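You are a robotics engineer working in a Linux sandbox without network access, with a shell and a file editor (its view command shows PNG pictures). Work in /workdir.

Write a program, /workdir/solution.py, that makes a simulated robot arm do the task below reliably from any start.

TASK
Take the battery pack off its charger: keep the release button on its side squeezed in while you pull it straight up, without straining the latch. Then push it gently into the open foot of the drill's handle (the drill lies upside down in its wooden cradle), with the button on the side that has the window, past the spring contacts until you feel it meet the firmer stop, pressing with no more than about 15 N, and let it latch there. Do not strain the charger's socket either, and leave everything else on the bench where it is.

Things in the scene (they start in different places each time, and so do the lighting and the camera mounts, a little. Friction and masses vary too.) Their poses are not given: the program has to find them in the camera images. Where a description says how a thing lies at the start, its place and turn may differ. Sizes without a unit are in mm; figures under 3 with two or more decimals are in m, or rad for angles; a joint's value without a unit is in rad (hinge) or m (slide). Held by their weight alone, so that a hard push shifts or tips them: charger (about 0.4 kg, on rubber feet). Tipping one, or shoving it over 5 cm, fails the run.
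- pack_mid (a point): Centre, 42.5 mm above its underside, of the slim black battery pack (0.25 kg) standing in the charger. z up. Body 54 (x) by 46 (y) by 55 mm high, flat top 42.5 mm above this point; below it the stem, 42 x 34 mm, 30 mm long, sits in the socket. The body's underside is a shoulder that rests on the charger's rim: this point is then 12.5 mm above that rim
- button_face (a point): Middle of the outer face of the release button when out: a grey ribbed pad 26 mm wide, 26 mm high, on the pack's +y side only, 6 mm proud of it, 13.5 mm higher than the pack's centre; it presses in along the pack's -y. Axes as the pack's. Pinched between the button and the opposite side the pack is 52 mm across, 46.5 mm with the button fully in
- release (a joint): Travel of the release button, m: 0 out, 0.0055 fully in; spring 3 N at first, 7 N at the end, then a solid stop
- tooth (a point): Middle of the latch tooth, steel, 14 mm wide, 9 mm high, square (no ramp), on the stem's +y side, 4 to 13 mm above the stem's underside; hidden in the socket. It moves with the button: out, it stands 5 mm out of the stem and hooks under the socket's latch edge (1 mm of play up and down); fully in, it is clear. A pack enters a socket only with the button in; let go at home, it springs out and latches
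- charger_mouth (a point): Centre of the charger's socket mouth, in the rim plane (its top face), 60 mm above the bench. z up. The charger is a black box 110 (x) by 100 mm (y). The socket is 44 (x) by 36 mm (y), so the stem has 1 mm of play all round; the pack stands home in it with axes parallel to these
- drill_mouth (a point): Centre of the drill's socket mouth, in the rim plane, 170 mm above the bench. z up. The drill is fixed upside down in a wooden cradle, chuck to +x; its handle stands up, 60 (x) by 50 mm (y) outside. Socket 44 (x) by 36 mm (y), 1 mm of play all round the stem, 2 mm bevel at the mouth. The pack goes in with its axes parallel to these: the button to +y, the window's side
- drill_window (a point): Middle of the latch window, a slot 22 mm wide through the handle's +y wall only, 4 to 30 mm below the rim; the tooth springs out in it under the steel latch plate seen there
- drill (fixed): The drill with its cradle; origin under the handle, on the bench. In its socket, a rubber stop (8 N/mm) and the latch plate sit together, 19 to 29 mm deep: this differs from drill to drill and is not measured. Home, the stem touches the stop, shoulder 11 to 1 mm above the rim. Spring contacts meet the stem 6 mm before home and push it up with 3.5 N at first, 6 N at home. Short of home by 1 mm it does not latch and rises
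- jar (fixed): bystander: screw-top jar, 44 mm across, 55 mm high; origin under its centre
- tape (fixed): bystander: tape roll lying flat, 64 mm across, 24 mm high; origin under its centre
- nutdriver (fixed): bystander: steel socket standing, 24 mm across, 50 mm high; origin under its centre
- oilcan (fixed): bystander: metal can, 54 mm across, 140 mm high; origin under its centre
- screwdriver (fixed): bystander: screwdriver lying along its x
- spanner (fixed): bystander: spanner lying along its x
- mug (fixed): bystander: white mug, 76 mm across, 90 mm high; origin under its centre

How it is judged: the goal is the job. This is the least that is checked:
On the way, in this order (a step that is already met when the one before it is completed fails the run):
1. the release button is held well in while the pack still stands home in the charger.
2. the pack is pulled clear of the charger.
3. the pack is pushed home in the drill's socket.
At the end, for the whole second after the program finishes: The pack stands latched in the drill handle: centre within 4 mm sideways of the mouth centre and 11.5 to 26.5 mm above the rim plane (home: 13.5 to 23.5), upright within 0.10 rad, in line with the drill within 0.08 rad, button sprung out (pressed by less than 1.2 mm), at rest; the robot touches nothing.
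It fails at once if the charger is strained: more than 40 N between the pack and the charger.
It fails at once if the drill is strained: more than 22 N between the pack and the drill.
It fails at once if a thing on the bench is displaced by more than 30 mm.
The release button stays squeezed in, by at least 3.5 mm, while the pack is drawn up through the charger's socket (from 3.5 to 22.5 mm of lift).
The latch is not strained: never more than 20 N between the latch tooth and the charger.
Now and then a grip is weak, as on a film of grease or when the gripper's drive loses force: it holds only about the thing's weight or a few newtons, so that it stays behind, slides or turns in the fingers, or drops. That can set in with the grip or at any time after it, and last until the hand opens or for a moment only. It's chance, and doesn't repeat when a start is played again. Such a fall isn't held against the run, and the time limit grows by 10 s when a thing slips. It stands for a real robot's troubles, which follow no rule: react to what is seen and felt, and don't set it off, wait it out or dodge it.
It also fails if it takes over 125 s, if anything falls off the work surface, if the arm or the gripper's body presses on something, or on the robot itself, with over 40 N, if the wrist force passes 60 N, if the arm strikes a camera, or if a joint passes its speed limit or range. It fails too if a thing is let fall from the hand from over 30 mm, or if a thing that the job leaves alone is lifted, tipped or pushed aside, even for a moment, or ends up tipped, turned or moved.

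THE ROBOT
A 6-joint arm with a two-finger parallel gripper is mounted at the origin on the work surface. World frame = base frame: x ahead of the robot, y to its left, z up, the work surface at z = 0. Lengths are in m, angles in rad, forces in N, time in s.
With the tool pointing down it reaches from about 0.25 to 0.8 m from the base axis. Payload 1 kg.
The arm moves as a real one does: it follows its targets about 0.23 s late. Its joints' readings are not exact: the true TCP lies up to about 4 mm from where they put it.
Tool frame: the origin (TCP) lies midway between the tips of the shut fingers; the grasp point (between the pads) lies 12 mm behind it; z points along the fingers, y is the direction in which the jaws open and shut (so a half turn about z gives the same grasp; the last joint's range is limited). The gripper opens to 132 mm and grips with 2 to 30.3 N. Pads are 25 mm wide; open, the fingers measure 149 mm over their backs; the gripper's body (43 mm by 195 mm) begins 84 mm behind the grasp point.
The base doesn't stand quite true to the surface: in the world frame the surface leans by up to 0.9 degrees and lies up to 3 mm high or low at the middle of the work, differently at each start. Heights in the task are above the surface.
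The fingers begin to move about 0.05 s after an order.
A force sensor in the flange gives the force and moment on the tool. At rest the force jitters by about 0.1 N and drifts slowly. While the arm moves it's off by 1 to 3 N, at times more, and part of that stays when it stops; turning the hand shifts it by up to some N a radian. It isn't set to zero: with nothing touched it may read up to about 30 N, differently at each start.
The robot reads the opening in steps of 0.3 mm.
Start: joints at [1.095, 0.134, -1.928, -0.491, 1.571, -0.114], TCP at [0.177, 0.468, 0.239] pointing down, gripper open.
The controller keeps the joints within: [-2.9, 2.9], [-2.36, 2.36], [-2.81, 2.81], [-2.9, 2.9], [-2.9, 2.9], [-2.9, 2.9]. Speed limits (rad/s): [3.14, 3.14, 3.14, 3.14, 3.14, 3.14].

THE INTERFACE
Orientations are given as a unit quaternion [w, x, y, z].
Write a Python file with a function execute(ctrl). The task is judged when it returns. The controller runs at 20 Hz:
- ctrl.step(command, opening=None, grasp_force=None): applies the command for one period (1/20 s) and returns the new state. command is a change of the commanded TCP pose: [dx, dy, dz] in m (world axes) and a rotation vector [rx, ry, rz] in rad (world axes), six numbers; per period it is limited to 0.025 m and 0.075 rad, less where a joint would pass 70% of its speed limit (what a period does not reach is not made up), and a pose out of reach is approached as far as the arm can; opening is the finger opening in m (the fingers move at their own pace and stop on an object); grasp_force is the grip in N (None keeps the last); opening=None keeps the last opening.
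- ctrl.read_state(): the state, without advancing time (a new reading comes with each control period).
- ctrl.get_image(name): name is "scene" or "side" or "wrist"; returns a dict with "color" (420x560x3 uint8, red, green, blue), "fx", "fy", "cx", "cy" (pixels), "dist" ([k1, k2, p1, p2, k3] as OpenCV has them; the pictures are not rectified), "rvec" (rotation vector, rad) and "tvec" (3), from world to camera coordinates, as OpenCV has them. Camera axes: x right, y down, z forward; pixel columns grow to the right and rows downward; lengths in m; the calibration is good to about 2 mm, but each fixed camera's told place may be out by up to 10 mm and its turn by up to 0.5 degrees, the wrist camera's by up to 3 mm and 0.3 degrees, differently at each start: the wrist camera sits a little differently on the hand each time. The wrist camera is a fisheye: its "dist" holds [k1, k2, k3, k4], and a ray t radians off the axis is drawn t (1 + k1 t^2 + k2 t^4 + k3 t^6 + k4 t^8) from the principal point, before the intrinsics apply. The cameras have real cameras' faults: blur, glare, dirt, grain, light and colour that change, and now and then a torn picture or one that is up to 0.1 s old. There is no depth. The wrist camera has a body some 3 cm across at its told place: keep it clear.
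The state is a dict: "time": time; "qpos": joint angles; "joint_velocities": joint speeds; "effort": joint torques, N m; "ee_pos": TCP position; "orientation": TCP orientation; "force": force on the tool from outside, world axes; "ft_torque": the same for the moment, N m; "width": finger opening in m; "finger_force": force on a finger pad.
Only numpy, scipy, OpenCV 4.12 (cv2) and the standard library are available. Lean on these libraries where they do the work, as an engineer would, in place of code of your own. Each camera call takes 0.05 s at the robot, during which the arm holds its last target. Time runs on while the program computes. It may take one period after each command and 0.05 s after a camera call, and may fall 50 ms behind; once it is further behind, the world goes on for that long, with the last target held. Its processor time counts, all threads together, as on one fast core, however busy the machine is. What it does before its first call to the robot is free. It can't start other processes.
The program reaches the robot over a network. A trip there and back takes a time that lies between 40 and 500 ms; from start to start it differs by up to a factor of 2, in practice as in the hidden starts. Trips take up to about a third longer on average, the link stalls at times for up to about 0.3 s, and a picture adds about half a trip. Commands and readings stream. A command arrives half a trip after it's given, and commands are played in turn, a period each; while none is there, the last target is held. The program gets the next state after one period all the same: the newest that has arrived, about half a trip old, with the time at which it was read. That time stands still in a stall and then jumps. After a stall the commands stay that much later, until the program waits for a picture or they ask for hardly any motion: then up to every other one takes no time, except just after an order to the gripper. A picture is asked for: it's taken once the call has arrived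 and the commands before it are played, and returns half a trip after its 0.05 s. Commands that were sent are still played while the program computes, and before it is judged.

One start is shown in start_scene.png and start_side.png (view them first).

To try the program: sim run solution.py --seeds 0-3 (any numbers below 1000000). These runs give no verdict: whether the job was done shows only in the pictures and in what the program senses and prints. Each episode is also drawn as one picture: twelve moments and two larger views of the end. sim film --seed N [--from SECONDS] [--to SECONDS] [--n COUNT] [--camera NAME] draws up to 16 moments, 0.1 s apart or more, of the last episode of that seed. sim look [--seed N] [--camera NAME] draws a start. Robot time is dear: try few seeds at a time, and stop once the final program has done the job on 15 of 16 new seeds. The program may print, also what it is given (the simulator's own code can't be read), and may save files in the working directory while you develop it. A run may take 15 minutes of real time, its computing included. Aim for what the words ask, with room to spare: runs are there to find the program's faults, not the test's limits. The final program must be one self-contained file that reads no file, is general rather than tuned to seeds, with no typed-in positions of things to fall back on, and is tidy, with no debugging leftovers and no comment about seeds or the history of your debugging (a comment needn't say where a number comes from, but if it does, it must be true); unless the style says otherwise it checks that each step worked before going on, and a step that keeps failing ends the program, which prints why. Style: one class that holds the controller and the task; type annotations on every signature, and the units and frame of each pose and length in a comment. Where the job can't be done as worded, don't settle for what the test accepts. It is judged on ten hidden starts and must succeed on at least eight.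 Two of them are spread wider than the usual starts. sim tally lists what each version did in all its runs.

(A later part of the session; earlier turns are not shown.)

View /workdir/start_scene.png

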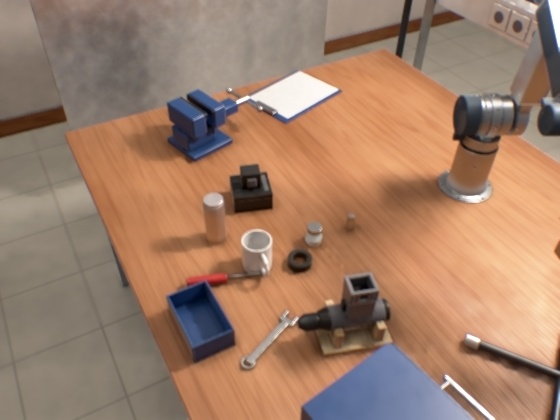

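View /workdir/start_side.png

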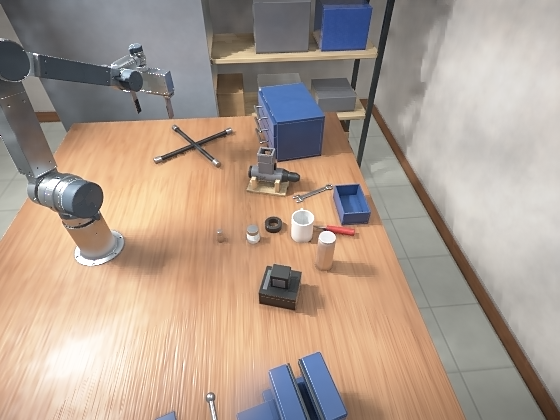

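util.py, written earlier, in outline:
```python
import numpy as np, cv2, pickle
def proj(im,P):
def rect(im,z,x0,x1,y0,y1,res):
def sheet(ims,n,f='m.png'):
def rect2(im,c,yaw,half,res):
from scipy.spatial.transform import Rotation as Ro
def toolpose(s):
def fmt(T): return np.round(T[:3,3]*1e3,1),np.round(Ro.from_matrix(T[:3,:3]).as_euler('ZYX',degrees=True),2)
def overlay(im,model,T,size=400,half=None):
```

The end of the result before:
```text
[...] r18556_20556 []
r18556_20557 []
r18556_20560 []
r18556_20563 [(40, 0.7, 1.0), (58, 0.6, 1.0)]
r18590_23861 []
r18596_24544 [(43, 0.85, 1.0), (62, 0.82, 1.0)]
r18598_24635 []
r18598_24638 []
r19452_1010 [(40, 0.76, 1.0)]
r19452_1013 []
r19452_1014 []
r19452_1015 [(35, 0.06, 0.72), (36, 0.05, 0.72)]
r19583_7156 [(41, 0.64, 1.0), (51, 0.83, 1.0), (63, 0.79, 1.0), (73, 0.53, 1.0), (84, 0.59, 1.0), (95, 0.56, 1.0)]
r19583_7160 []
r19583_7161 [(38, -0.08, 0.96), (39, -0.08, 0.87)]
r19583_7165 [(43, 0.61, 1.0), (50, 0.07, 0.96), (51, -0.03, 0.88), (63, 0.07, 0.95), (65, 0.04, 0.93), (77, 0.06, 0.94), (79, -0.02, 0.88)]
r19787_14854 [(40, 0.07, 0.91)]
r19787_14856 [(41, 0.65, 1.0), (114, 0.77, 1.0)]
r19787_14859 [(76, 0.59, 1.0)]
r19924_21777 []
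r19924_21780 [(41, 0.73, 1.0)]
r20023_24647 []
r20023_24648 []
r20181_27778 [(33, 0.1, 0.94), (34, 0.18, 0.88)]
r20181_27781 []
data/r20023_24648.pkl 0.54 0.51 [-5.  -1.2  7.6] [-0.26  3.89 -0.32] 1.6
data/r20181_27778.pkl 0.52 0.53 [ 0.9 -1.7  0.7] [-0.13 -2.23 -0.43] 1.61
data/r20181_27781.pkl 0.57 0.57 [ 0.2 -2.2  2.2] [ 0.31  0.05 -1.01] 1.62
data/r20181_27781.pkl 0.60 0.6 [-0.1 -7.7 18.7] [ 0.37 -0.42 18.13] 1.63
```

```bash
cd /workdir; md5sum solution.py; sim run solution.py --seeds 100-107 | grep -v "survey:\|drawn" | cut -c1-150
```

```text
876e46546b9f79e3df11f72c4116c08c  solution.py
seed 100: ran (92.27 s, 3.39 s of it while the program computed)
  peaks (forces smoothed over 0.04 s; joint_speed as a share of its limit): {'wrist_N': 11.85, 'joint_speed': 0.43}
  printed:
      24.3 s  charger at [0.5769 0.2344 0.0622] m, -0.458 rad, edge support 0.79
      24.3 s  drill at [ 0.4854 -0.182   0.1736] m, 0.410 rad, edge support 0.73
      31.2 s  gripped, button in
      33.1 s  the pack has slipped by -2 mm and turned by 0.01 rad
      44.7 s  pack at [0.5764 0.2347 0.0682] m, leaning 0.00 rad, edge support 0.48
      52.6 s  gripped, button in
      55.7 s  pulled clear
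      71.5 s  stem in the socket
      81.9 s  at the stop, 25.5 mm deep, pressing with 11.5 N
      89.1 s  latched: the pack is 52.0 mm across its button
      90.7 s  done
seed 101: ran (71.43 s, 1.44 s of it while the program computed)
  peaks (forces smoothed over 0.04 s; joint_speed as a share of its limit): {'wrist_N': 8.21, 'joint_speed': 0.44}
  printed:
      26.2 s  charger at [ 0.5478 -0.2442  0.0621] m, 0.098 rad, edge support 0.77
      26.2 s  drill at [0.5873 0.3061 0.1701] m, -0.132 rad, edge support 0.74
      33.1 s  gripped, button in
      36.1 s  pulled clear
      52.6 s  stem in the socket
      61.3 s  at the stop, 21.3 mm deep, pressing with 10.0 N
      68.3 s  latched: the pack is 52.0 mm across its button
      69.8 s  done
seed 102: ran (68.19 s, 1.49 s of it while the program computed)
  peaks (forces smoothed over 0.04 s; joint_speed as a share of its limit): {'wrist_N': 9.33, 'joint_speed': 0.43}
  printed:
      24.1 s  charger at [0.4514 0.2453 0.0605] m, -0.200 rad, edge support 0.81
      24.1 s  drill at [ 0.4877 -0.1968  0.1665] m, 0.066 rad, edge support 0.75
      30.9 s  gripped, button in
      33.9 s  pulled clear
      50.0 s  stem in the socket
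      58.1 s  at the stop, 21.1 mm deep, pressing with 10.7 N
      65.1 s  latched: the pack is 52.0 mm across its button
      66.5 s  done
seed 103: ran (76.75 s, 1.6 s of it while the program computed)
  peaks (forces smoothed over 0.04 s; joint_speed as a share of its limit): {'wrist_N': 9.67, 'joint_speed': 0.44}
  printed:
      26.5 s  charger at [ 0.473  -0.3572  0.0587] m, 0.364 rad, edge support 0.82
      26.5 s  drill at [0.493 0.298 0.169] m, 0.165 rad, edge support 0.78
      33.4 s  gripped, button in
      36.5 s  pulled clear
      54.0 s  stem in the socket
      66.3 s  at the stop, 28.9 mm deep, pressing with 11.7 N
      73.6 s  latched: the pack is 52.0 mm across its button
      75.1 s  done
seed 104: ran (68.38 s, 1.61 s of it while the program computed)
  peaks (forces smoothed over 0.04 s; joint_speed as a share of its limit): {'wrist_N': 7.9, 'joint_speed': 0.43}
  printed:
      22.7 s  charger at [0.5498 0.1314 0.0645] m, -0.371 rad, edge support 0.85
      22.7 s  drill at [ 0.5684 -0.1202  0.1728] m, -0.087 rad, edge support 0.76
      29.3 s  gripped, button in
      32.2 s  pulled clear
      47.3 s  stem in the socket
      57.4 s  at the stop, 23.6 mm deep, pressing with 10.4 N
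      65.3 s  latched: the pack is 52.0 mm across its button
      66.8 s  done
seed 105: ran (72.85 s, 1.48 s of it while the program computed)
  peaks (forces smoothed over 0.04 s; joint_speed as a share of its limit): {'wrist_N': 8.6, 'joint_speed': 0.42}
  printed:
      26.3 s  charger at [0.5794 0.2655 0.0657] m, 0.013 rad, edge support 0.82
      26.3 s  drill at [ 0.5844 -0.3437  0.1768] m, 0.043 rad, edge support 0.69
      33.5 s  gripped, button in
      36.6 s  pulled clear
      53.6 s  stem in the socket
      62.4 s  at the stop, 21.5 mm deep, pressing with 11.3 N
      69.6 s  latched: the pack is 52.0 mm across its button
      71.2 s  done
seed 106: ran (72.09 s, 1.51 s of it while the program computed)
  peaks (forces smoothed over 0.04 s; joint_speed as a share of its limit): {'wrist_N': 8.18, 'joint_speed': 0.5}
  printed:
      24.7 s  charger at [ 0.4523 -0.27    0.0595] m, -0.031 rad, edge support 0.79
      24.7 s  drill at [0.6061 0.1034 0.1748] m, -0.298 rad, edge support 0.73
      31.5 s  gripped, button in
      34.5 s  pulled clear
      50.1 s  stem in the socket
      61.7 s  at the stop, 26.9 mm deep, pressing with 10.3 N
      69.0 s  latched: the pack is 52.0 mm across its button
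      70.5 s  done
seed 107: ran (70.41 s, 1.49 s of it while the program computed)
  peaks (forces smoothed over 0.04 s; joint_speed as a share of its limit): {'wrist_N': 8.7, 'joint_speed': 0.4}
  printed:
      25.5 s  charger at [0.4752 0.1983 0.0605] m, 0.239 rad, edge support 0.90
      25.5 s  drill at [ 0.4564 -0.1475  0.172 ] m, 0.496 rad, edge support 0.75
      32.8 s  gripped, button in
      35.9 s  pulled clear
      51.7 s  stem in the socket
      59.9 s  at the stop, 21.5 mm deep, pressing with 11.2 N
      67.1 s  latched: the pack is 52.0 mm across its button
      68.7 s  done
8 run
```

```bash
cd /workdir; sim run solution.py --seeds 108-115 | grep -v "survey:\|drawn" | cut -c1-150; sim film --seed 100 --from 30.5 --to 35 --n 8 --camera wrist; ls pics | grep _10[0-9]
```

```text
seed 108: ran (75.03 s, 1.47 s of it while the program computed)
  peaks (forces smoothed over 0.04 s; joint_speed as a share of its limit): {'wrist_N': 8.66, 'joint_speed': 0.42}
  printed:
      26.3 s  charger at [0.659  0.2002 0.0644] m, -0.145 rad, edge support 0.80
      26.3 s  drill at [ 0.5711 -0.2033  0.1713] m, 0.396 rad, edge support 0.85
      33.6 s  gripped, button in
      36.6 s  pulled clear
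      53.1 s  stem in the socket
      64.5 s  at the stop, 27.0 mm deep, pressing with 11.1 N
      71.7 s  latched: the pack is 52.0 mm across its button
      73.3 s  done
seed 109: ran (73.91 s, 1.39 s of it while the program computed)
  peaks (forces smoothed over 0.04 s; joint_speed as a share of its limit): {'wrist_N': 9.38, 'joint_speed': 0.4}
  printed:
      27.2 s  charger at [ 0.6309 -0.3183  0.0709] m, -0.167 rad, edge support 0.81
      27.2 s  drill at [0.5895 0.3198 0.1713] m, 0.005 rad, edge support 0.78
      34.0 s  gripped, button in
      37.0 s  pulled clear
      54.2 s  stem in the socket
      63.5 s  at the stop, 21.4 mm deep, pressing with 10.8 N
      70.7 s  latched: the pack is 52.0 mm across its button
      72.2 s  done
seed 110: ran (77.6 s, 1.37 s of it while the program computed)
  peaks (forces smoothed over 0.04 s; joint_speed as a share of its limit): {'wrist_N': 7.28, 'joint_speed': 0.39}
  printed:
      27.6 s  charger at [ 0.6025 -0.125   0.064 ] m, 0.007 rad, edge support 0.87
      27.6 s  drill at [0.6573 0.2739 0.1768] m, 0.207 rad, edge support 0.78
      35.0 s  gripped, button in
      38.2 s  pulled clear
      54.4 s  stem in the socket
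      67.1 s  at the stop, 29.5 mm deep, pressing with 10.6 N
      74.4 s  latched: the pack is 52.0 mm across its button
      75.8 s  done
seed 111: ran (127.09 s, 6.54 s of it while the program computed)
  peaks (forces smoothed over 0.04 s; joint_speed as a share of its limit): {'wrist_N': 9.19, 'joint_speed': 0.4}
  printed:
      23.6 s  charger at [0.4989 0.1115 0.0647] m, 0.165 rad, edge support 0.83
      23.6 s  drill at [ 0.611  -0.1589  0.176 ] m, 0.476 rad, edge support 0.71
      30.2 s  poor grip: 46.1 mm wide, 21 N
      38.8 s  pack at [0.4989 0.1102 0.0631] m, leaning 0.01 rad, edge support 0.50
      46.6 s  gripped, button in
      47.0 s  the grip has given way
      47.9 s  the pack has slipped by -3 mm and turned by -0.00 rad
      58.3 s  pack at [0.5008 0.111  0.0621] m, leaning 0.04 rad, edge support 0.52
      65.9 s  gripped, button in
      68.8 s  pulled clear
      83.8 s  stem in the socket
      98.8 s  no stop is felt: the pack slides in the fingers
     107.4 s  pack at [ 0.6088 -0.1608  0.1748] m, leaning 0.05 rad, edge support 0.51
     113.9 s  gripped, button in
     117.1 s  at the stop, 30.4 mm deep, pressing with 10.9 N
     124.0 s  latched: the pack is 52.3 mm across its button
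     125.5 s  done
seed 112: ran (73.99 s, 1.53 s of it while the program computed)
  peaks (forces smoothed over 0.04 s; joint_speed as a share of its limit): {'wrist_N': 6.87, 'joint_speed': 0.41}
  printed:
      24.3 s  charger at [0.5328 0.2072 0.0581] m, -0.477 rad, edge support 0.81
      24.3 s  drill at [ 0.4709 -0.2276  0.1711] m, -0.235 rad, edge support 0.72
      31.6 s  gripped, button in
      34.5 s  pulled clear
      50.5 s  stem in the socket
      63.1 s  at the stop, 29.7 mm deep, pressing with 11.2 N
      70.9 s  latched: the pack is 52.0 mm across its button
      72.4 s  done
seed 113: ran (71.83 s, 1.72 s of it while the program computed)
  peaks (forces smoothed over 0.04 s; joint_speed as a share of its limit): {'wrist_N': 9.4, 'joint_speed': 0.38}
  printed:
      25.3 s  charger at [0.4074 0.1276 0.0653] m, 0.114 rad, edge support 0.84
      25.3 s  drill at [ 0.5658 -0.1889  0.1741] m, -0.328 rad, edge support 0.73
      32.2 s  gripped, button in
      35.3 s  pulled clear
      51.2 s  stem in the socket
      60.8 s  at the stop, 23.2 mm deep, pressing with 10.9 N
      68.7 s  latched: the pack is 52.0 mm across its button
      70.2 s  done
seed 114: ran (72.08 s, 1.68 s of it while the program computed)
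  peaks (forces smoothed over 0.04 s; joint_speed as a share of its limit): {'wrist_N': 9.43, 'joint_speed': 0.5}
  printed:
      24.3 s  charger at [ 0.5336 -0.2098  0.0599] m, 0.207 rad, edge support 0.80
      24.3 s  drill at [0.4944 0.1084 0.1671] m, 0.017 rad, edge support 0.73
      31.4 s  gripped, button in
      34.3 s  pulled clear
      49.8 s  stem in the socket
      61.9 s  at the stop, 28.5 mm deep, pressing with 11.4 N
      69.0 s  latched: the pack is 52.0 mm across its button
      70.5 s  done
seed 115: ran (73.32 s, 1.43 s of it while the program computed)
  peaks (forces smoothed over 0.04 s; joint_speed as a share of its limit): {'wrist_N': 8.44, 'joint_speed': 0.48}
  printed:
      26.1 s  charger at [ 0.549  -0.178   0.0595] m, 0.324 rad, edge support 0.87
      26.1 s  drill at [0.627  0.3013 0.1677] m, -0.087 rad, edge support 0.80
      33.0 s  gripped, button in
      36.0 s  pulled clear
      52.4 s  stem in the socket
      63.1 s  at the stop, 25.5 mm deep, pressing with 10.4 N
      70.2 s  latched: the pack is 52.0 mm across its button
      71.7 s  done
8 run
picture: /workdir/pics/part_1_100.png
film_49_100.png
film_49_101.png
film_49_102.png
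film_49_103.png
film_49_104.png
film_49_105.png
film_49_106.png
film_49_107.png
film_57_108.png
film_57_109.png
part_1_100.png
```

```bash
cd /workdir; python3 -c "
from util import *
import glob
F=sorted(glob.glob('pics/film_49_1*')+glob.glob('pics/film_57_1*'),key=lambda f:f[-7:])
I=[cv2.imread(f)[...,::-1] for f in F]
sheet([cv2.putText(cv2.resize(i[740:1020,160:440],(440,440)),f[-7:-4],(5,25),0,.8,(255,255,0),2) for i,f in zip(I,F)],4)
sheet([cv2.putText(np.hstack([cv2.resize(i[70:215,70:260],None,fx=1.6,fy=1.6),cv2.resize(i[520:665,970:1160],None,fx=1.6,fy=1.6)]),f[-7:-4],(5,25),0,.8,(255,255,0),2) for i,f in zip(I,F)],3,'m2.png')
"; sim tally | tail -30
```

View /workdir/m.png

View /workdir/m2.png

View /workdir/pics/part_1_100.png

```text
versions 1-6: 27 runs
version 7, iB.py: 1 runs, on seeds 44; peak wrist force 10 N, highest fall 0 mm
version 8, iD.py: 1 runs, on seeds 46; peak wrist force 16 N, highest fall 0 mm
version 9, iA.py: 1 runs, on seeds 43; peak wrist force 10 N, highest fall 0 mm
version 10, iC.py: 1 runs, on seeds 45; peak wrist force 11 N, highest fall 21 mm
version 11, iC.py: 1 runs, on seeds 45; peak wrist force 8 N, highest fall 0 mm
version 12, iD.py: 1 runs, on seeds 1; peak wrist force 9 N, highest fall 0 mm
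version 13, iA.py: 2 runs, on seeds 43; peak wrist force 12 N, highest fall 0 mm
version 14, iB.py: 2 runs, on seeds 47; peak wrist force 11 N, highest fall 0 mm
version 15, iB.py: 2 runs, on seeds 49; peak wrist force 8 N, highest fall 7 mm
version 16, iA.py: 1 runs, on seeds 48; peak wrist force 9 N, highest fall 0 mm
version 17, iC.py: 1 runs, on seeds 50; peak wrist force 11 N, highest fall 0 mm
version 18, solution.py as it stands: 16 runs, on seeds 100-115; peak wrist force 12 N, highest fall 0 mm
```

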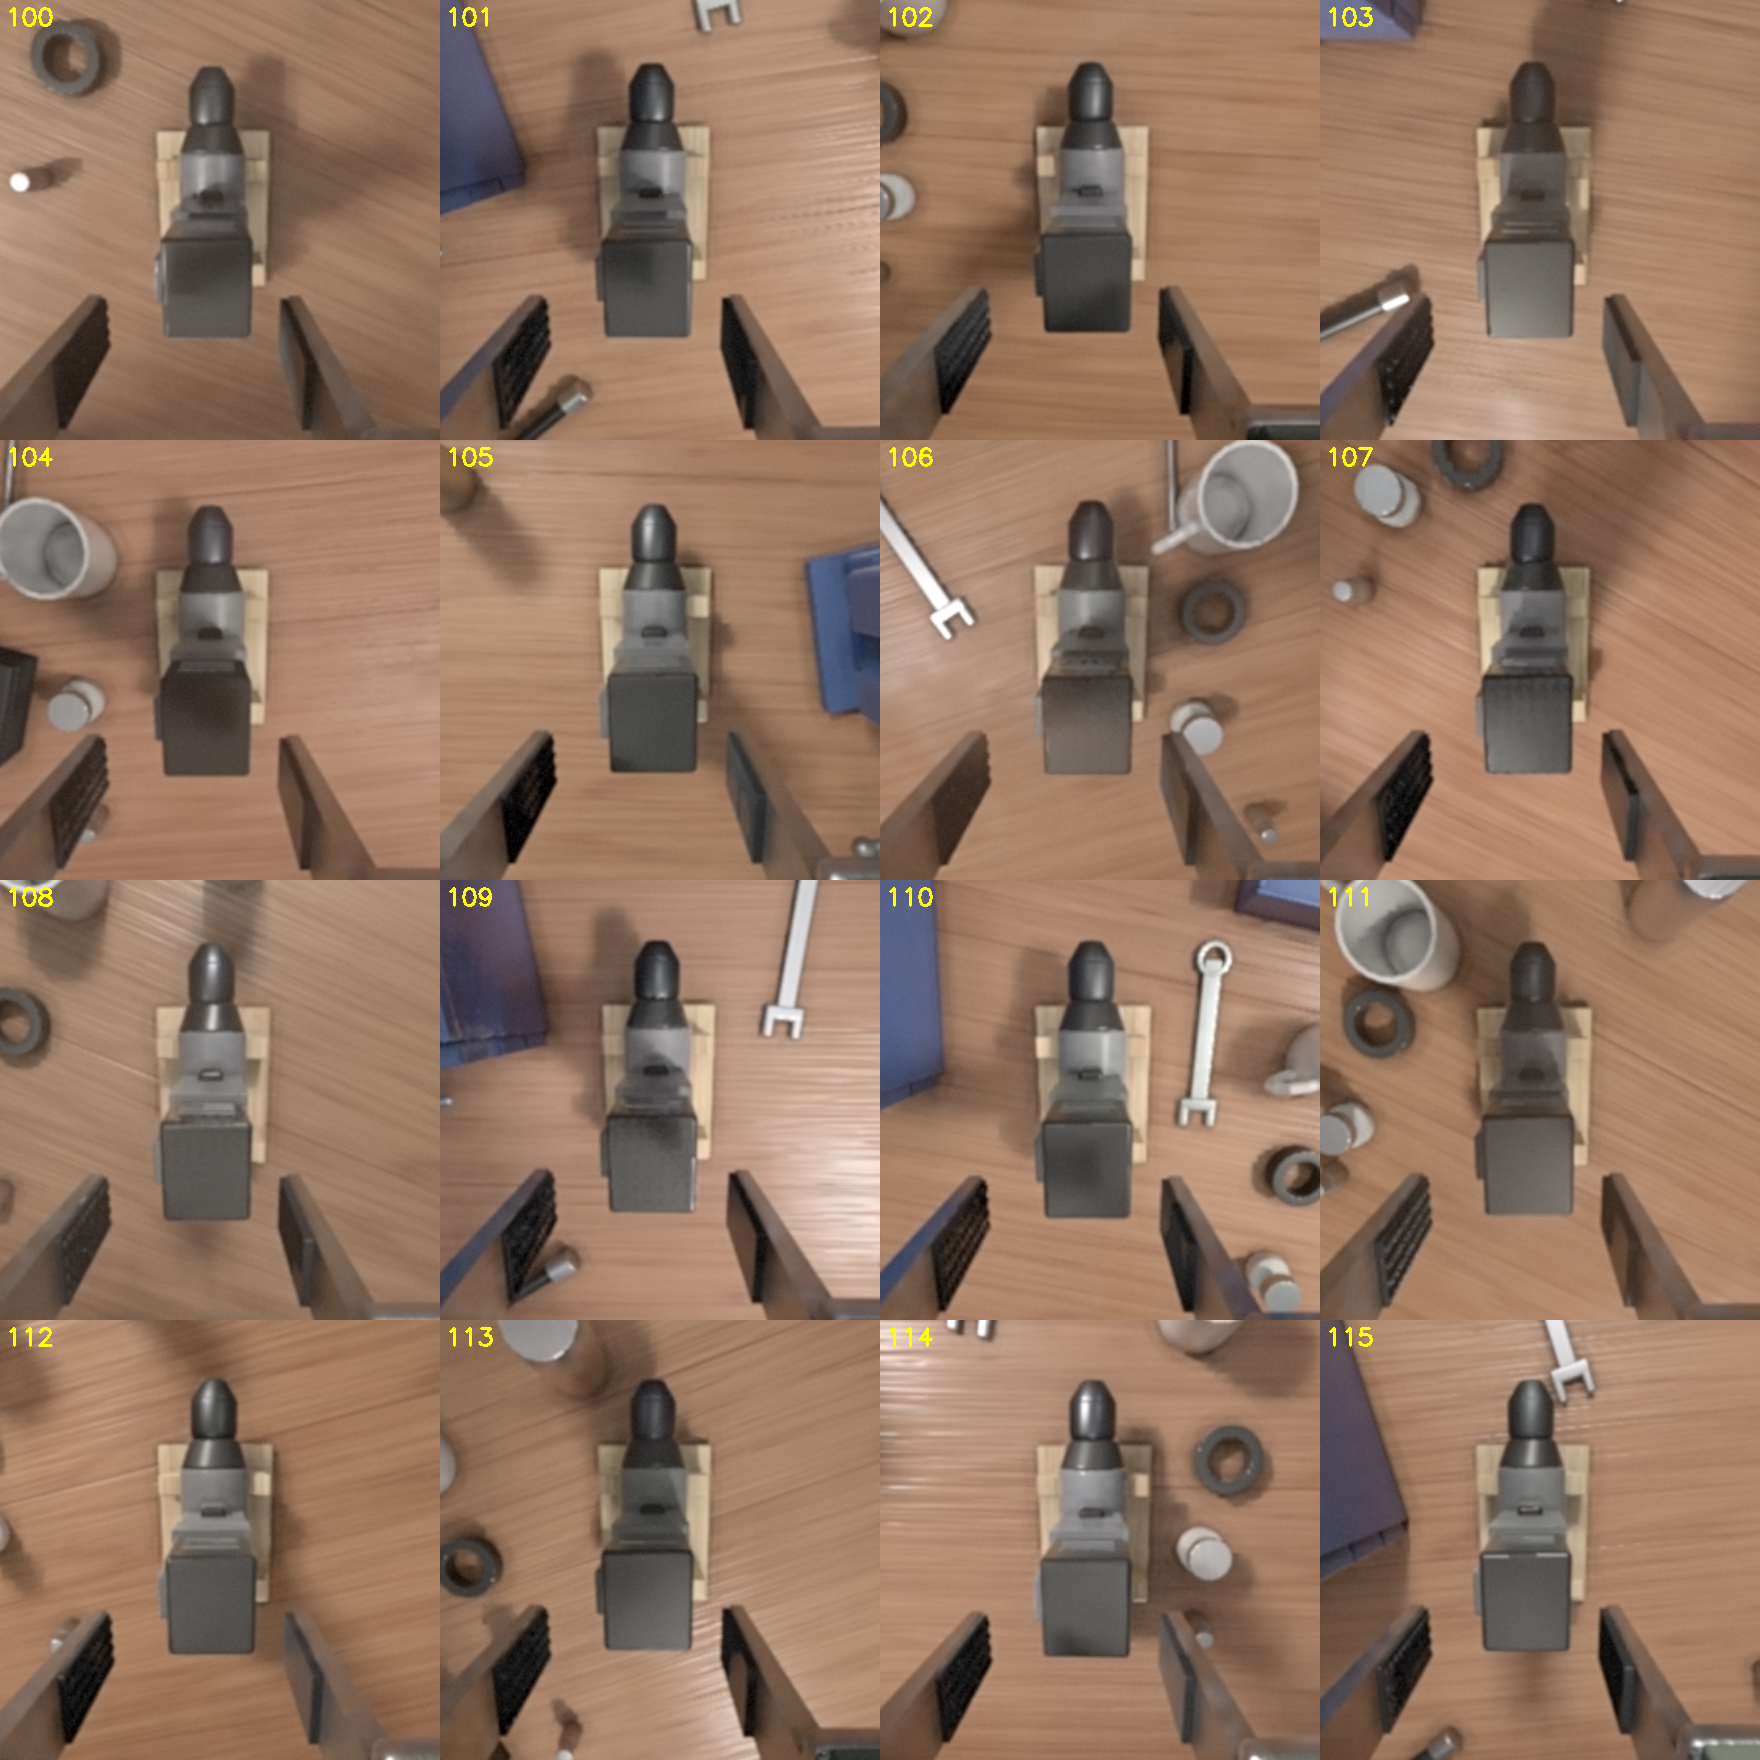

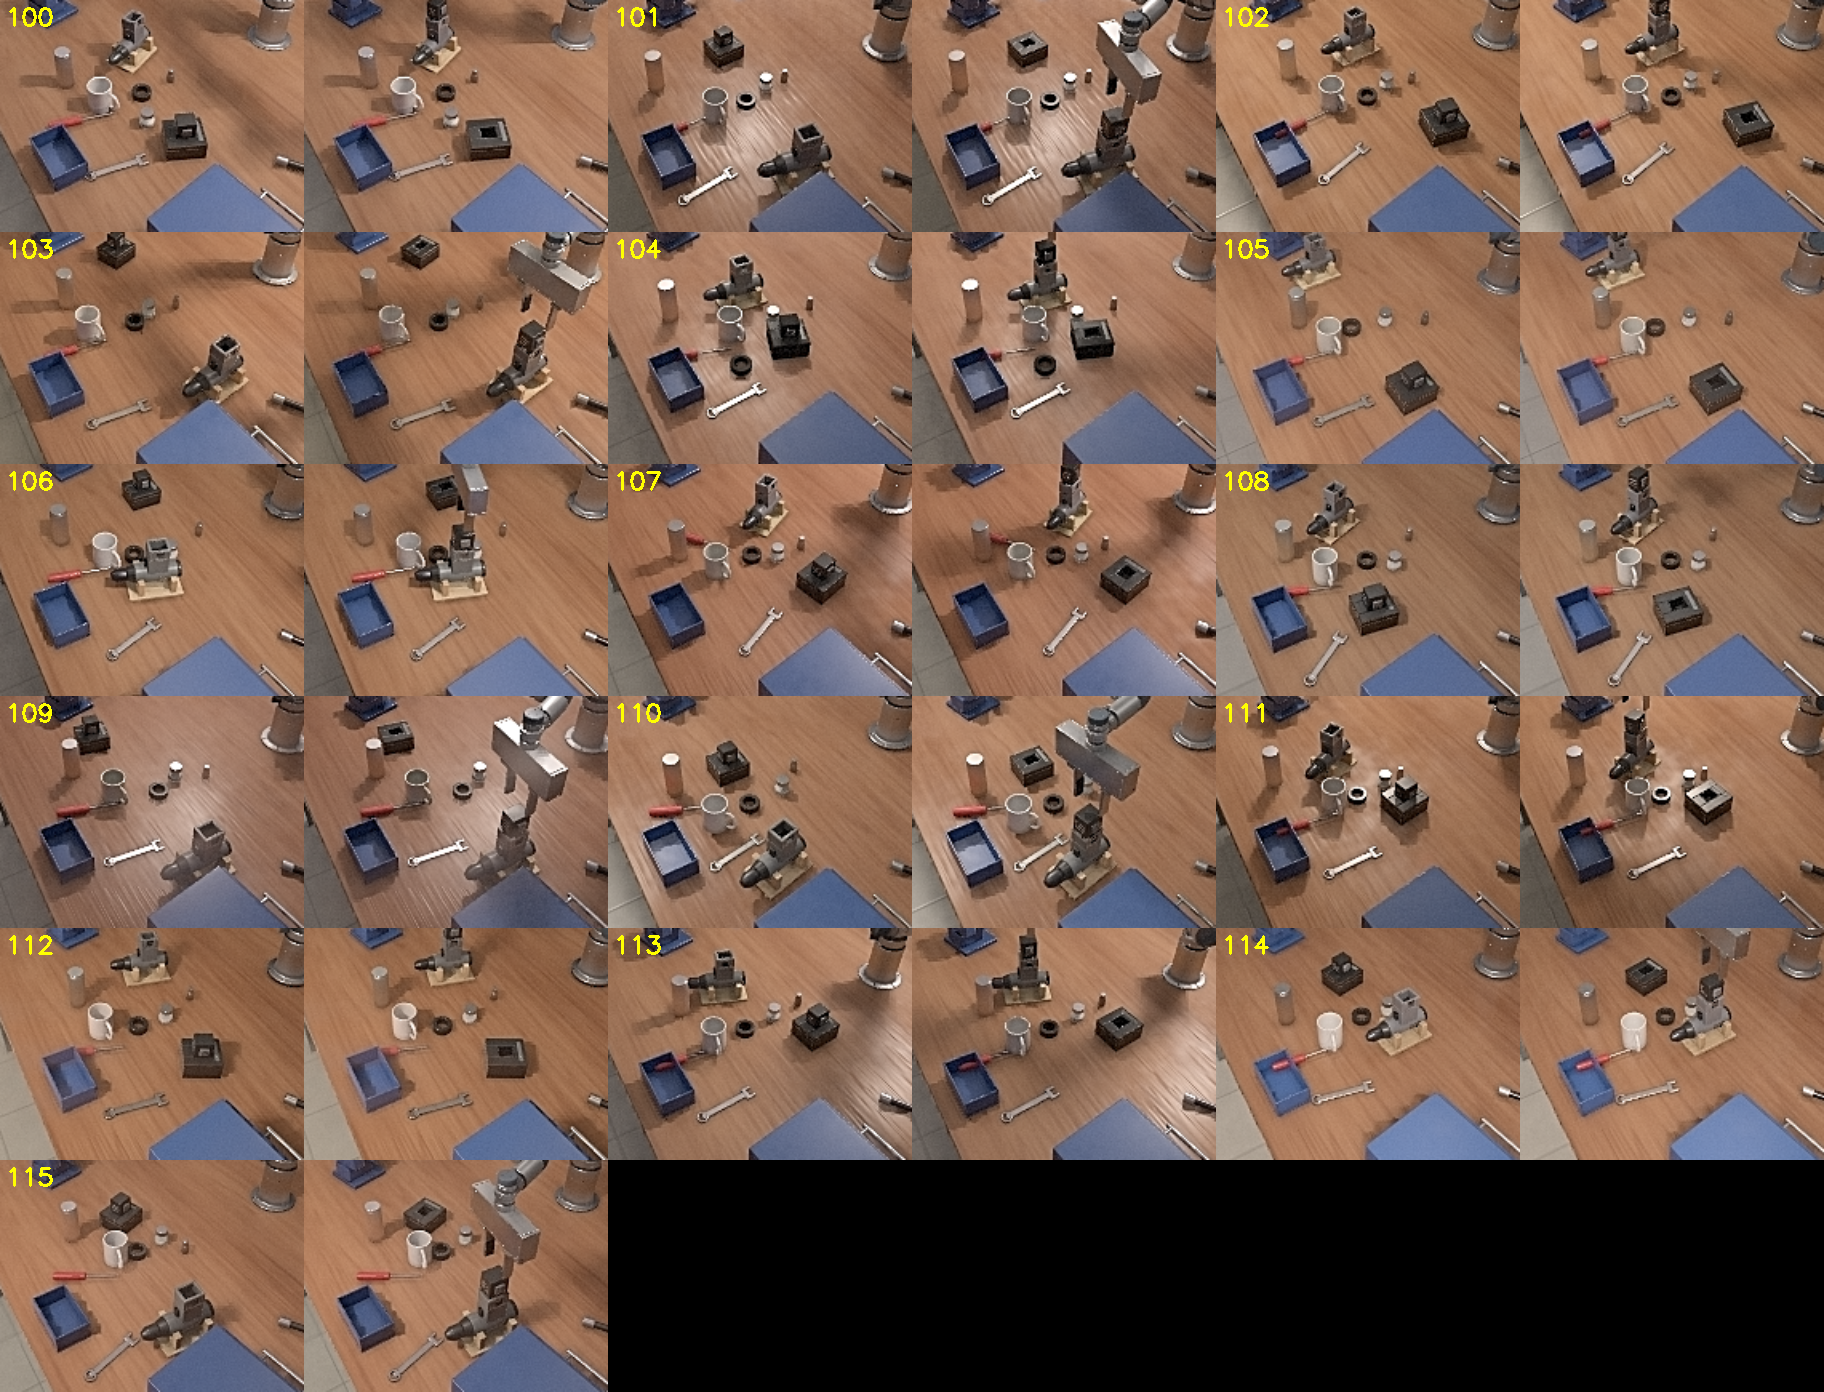

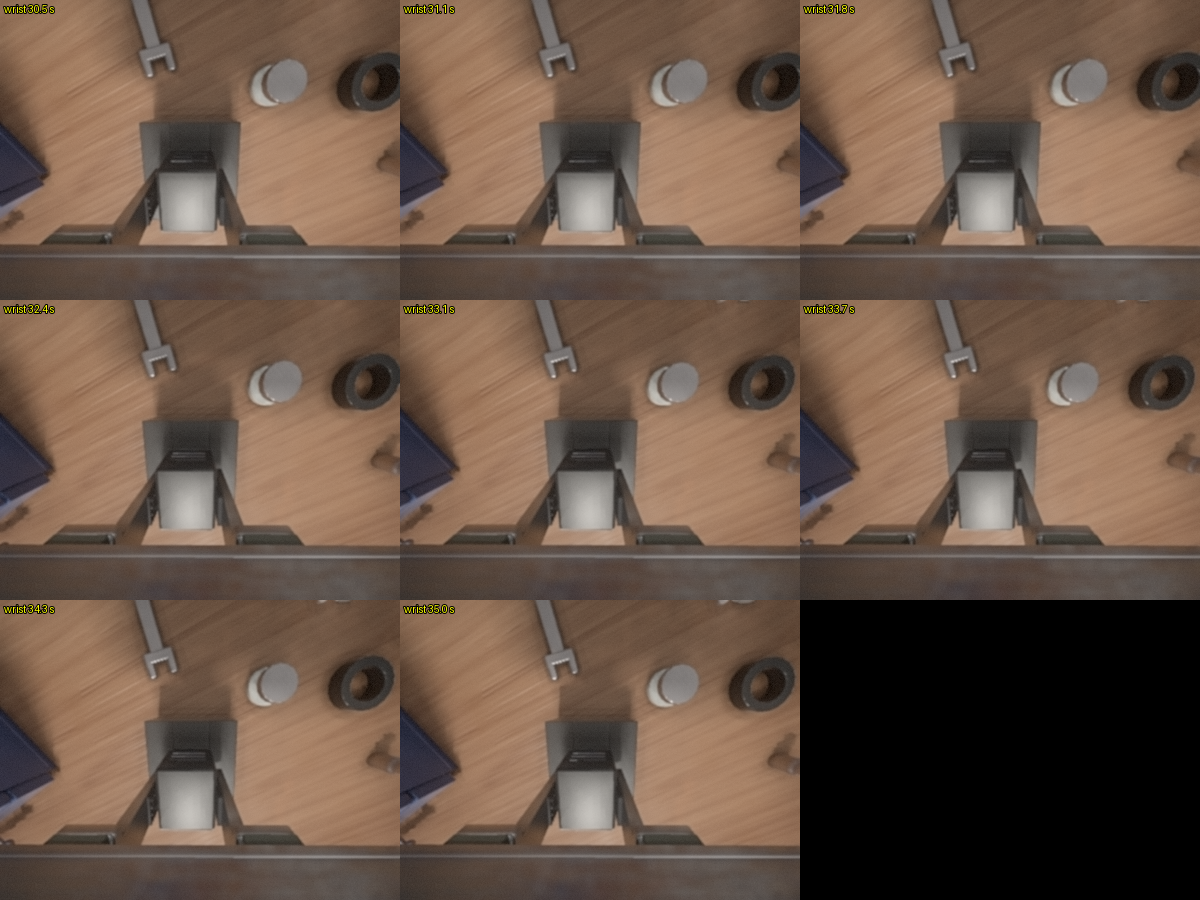

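```bash
cd /workdir && md5sum solution.py && python3 -m py_compile solution.py && echo ok; sim tally | tail -15
```

```text
876e46546b9f79e3df11f72c4116c08c  solution.py
ok
versions 1-6: 27 runs
version 7, iB.py: 1 runs, on seeds 44; peak wrist force 10 N, highest fall 0 mm
version 8, iD.py: 1 runs, on seeds 46; peak wrist force 16 N, highest fall 0 mm
version 9, iA.py: 1 runs, on seeds 43; peak wrist force 10 N, highest fall 0 mm
version 10, iC.py: 1 runs, on seeds 45; peak wrist force 11 N, highest fall 21 mm
version 11, iC.py: 1 runs, on seeds 45; peak wrist force 8 N, highest fall 0 mm
version 12, iD.py: 1 runs, on seeds 1; peak wrist force 9 N, highest fall 0 mm
version 13, iA.py: 2 runs, on seeds 43; peak wrist force 12 N, highest fall 0 mm
version 14, iB.py: 2 runs, on seeds 47; peak wrist force 11 N, highest fall 0 mm
version 15, iB.py: 2 runs, on seeds 49; peak wrist force 8 N, highest fall 7 mm
version 16, iA.py: 1 runs, on seeds 48; peak wrist force 9 N, highest fall 0 mm
version 17, iC.py: 1 runs, on seeds 50; peak wrist force 11 N, highest fall 0 mm
version 18, solution.py as it stands: 16 runs, on seeds 100-115; peak wrist force 12 N, highest fall 0 mm
```

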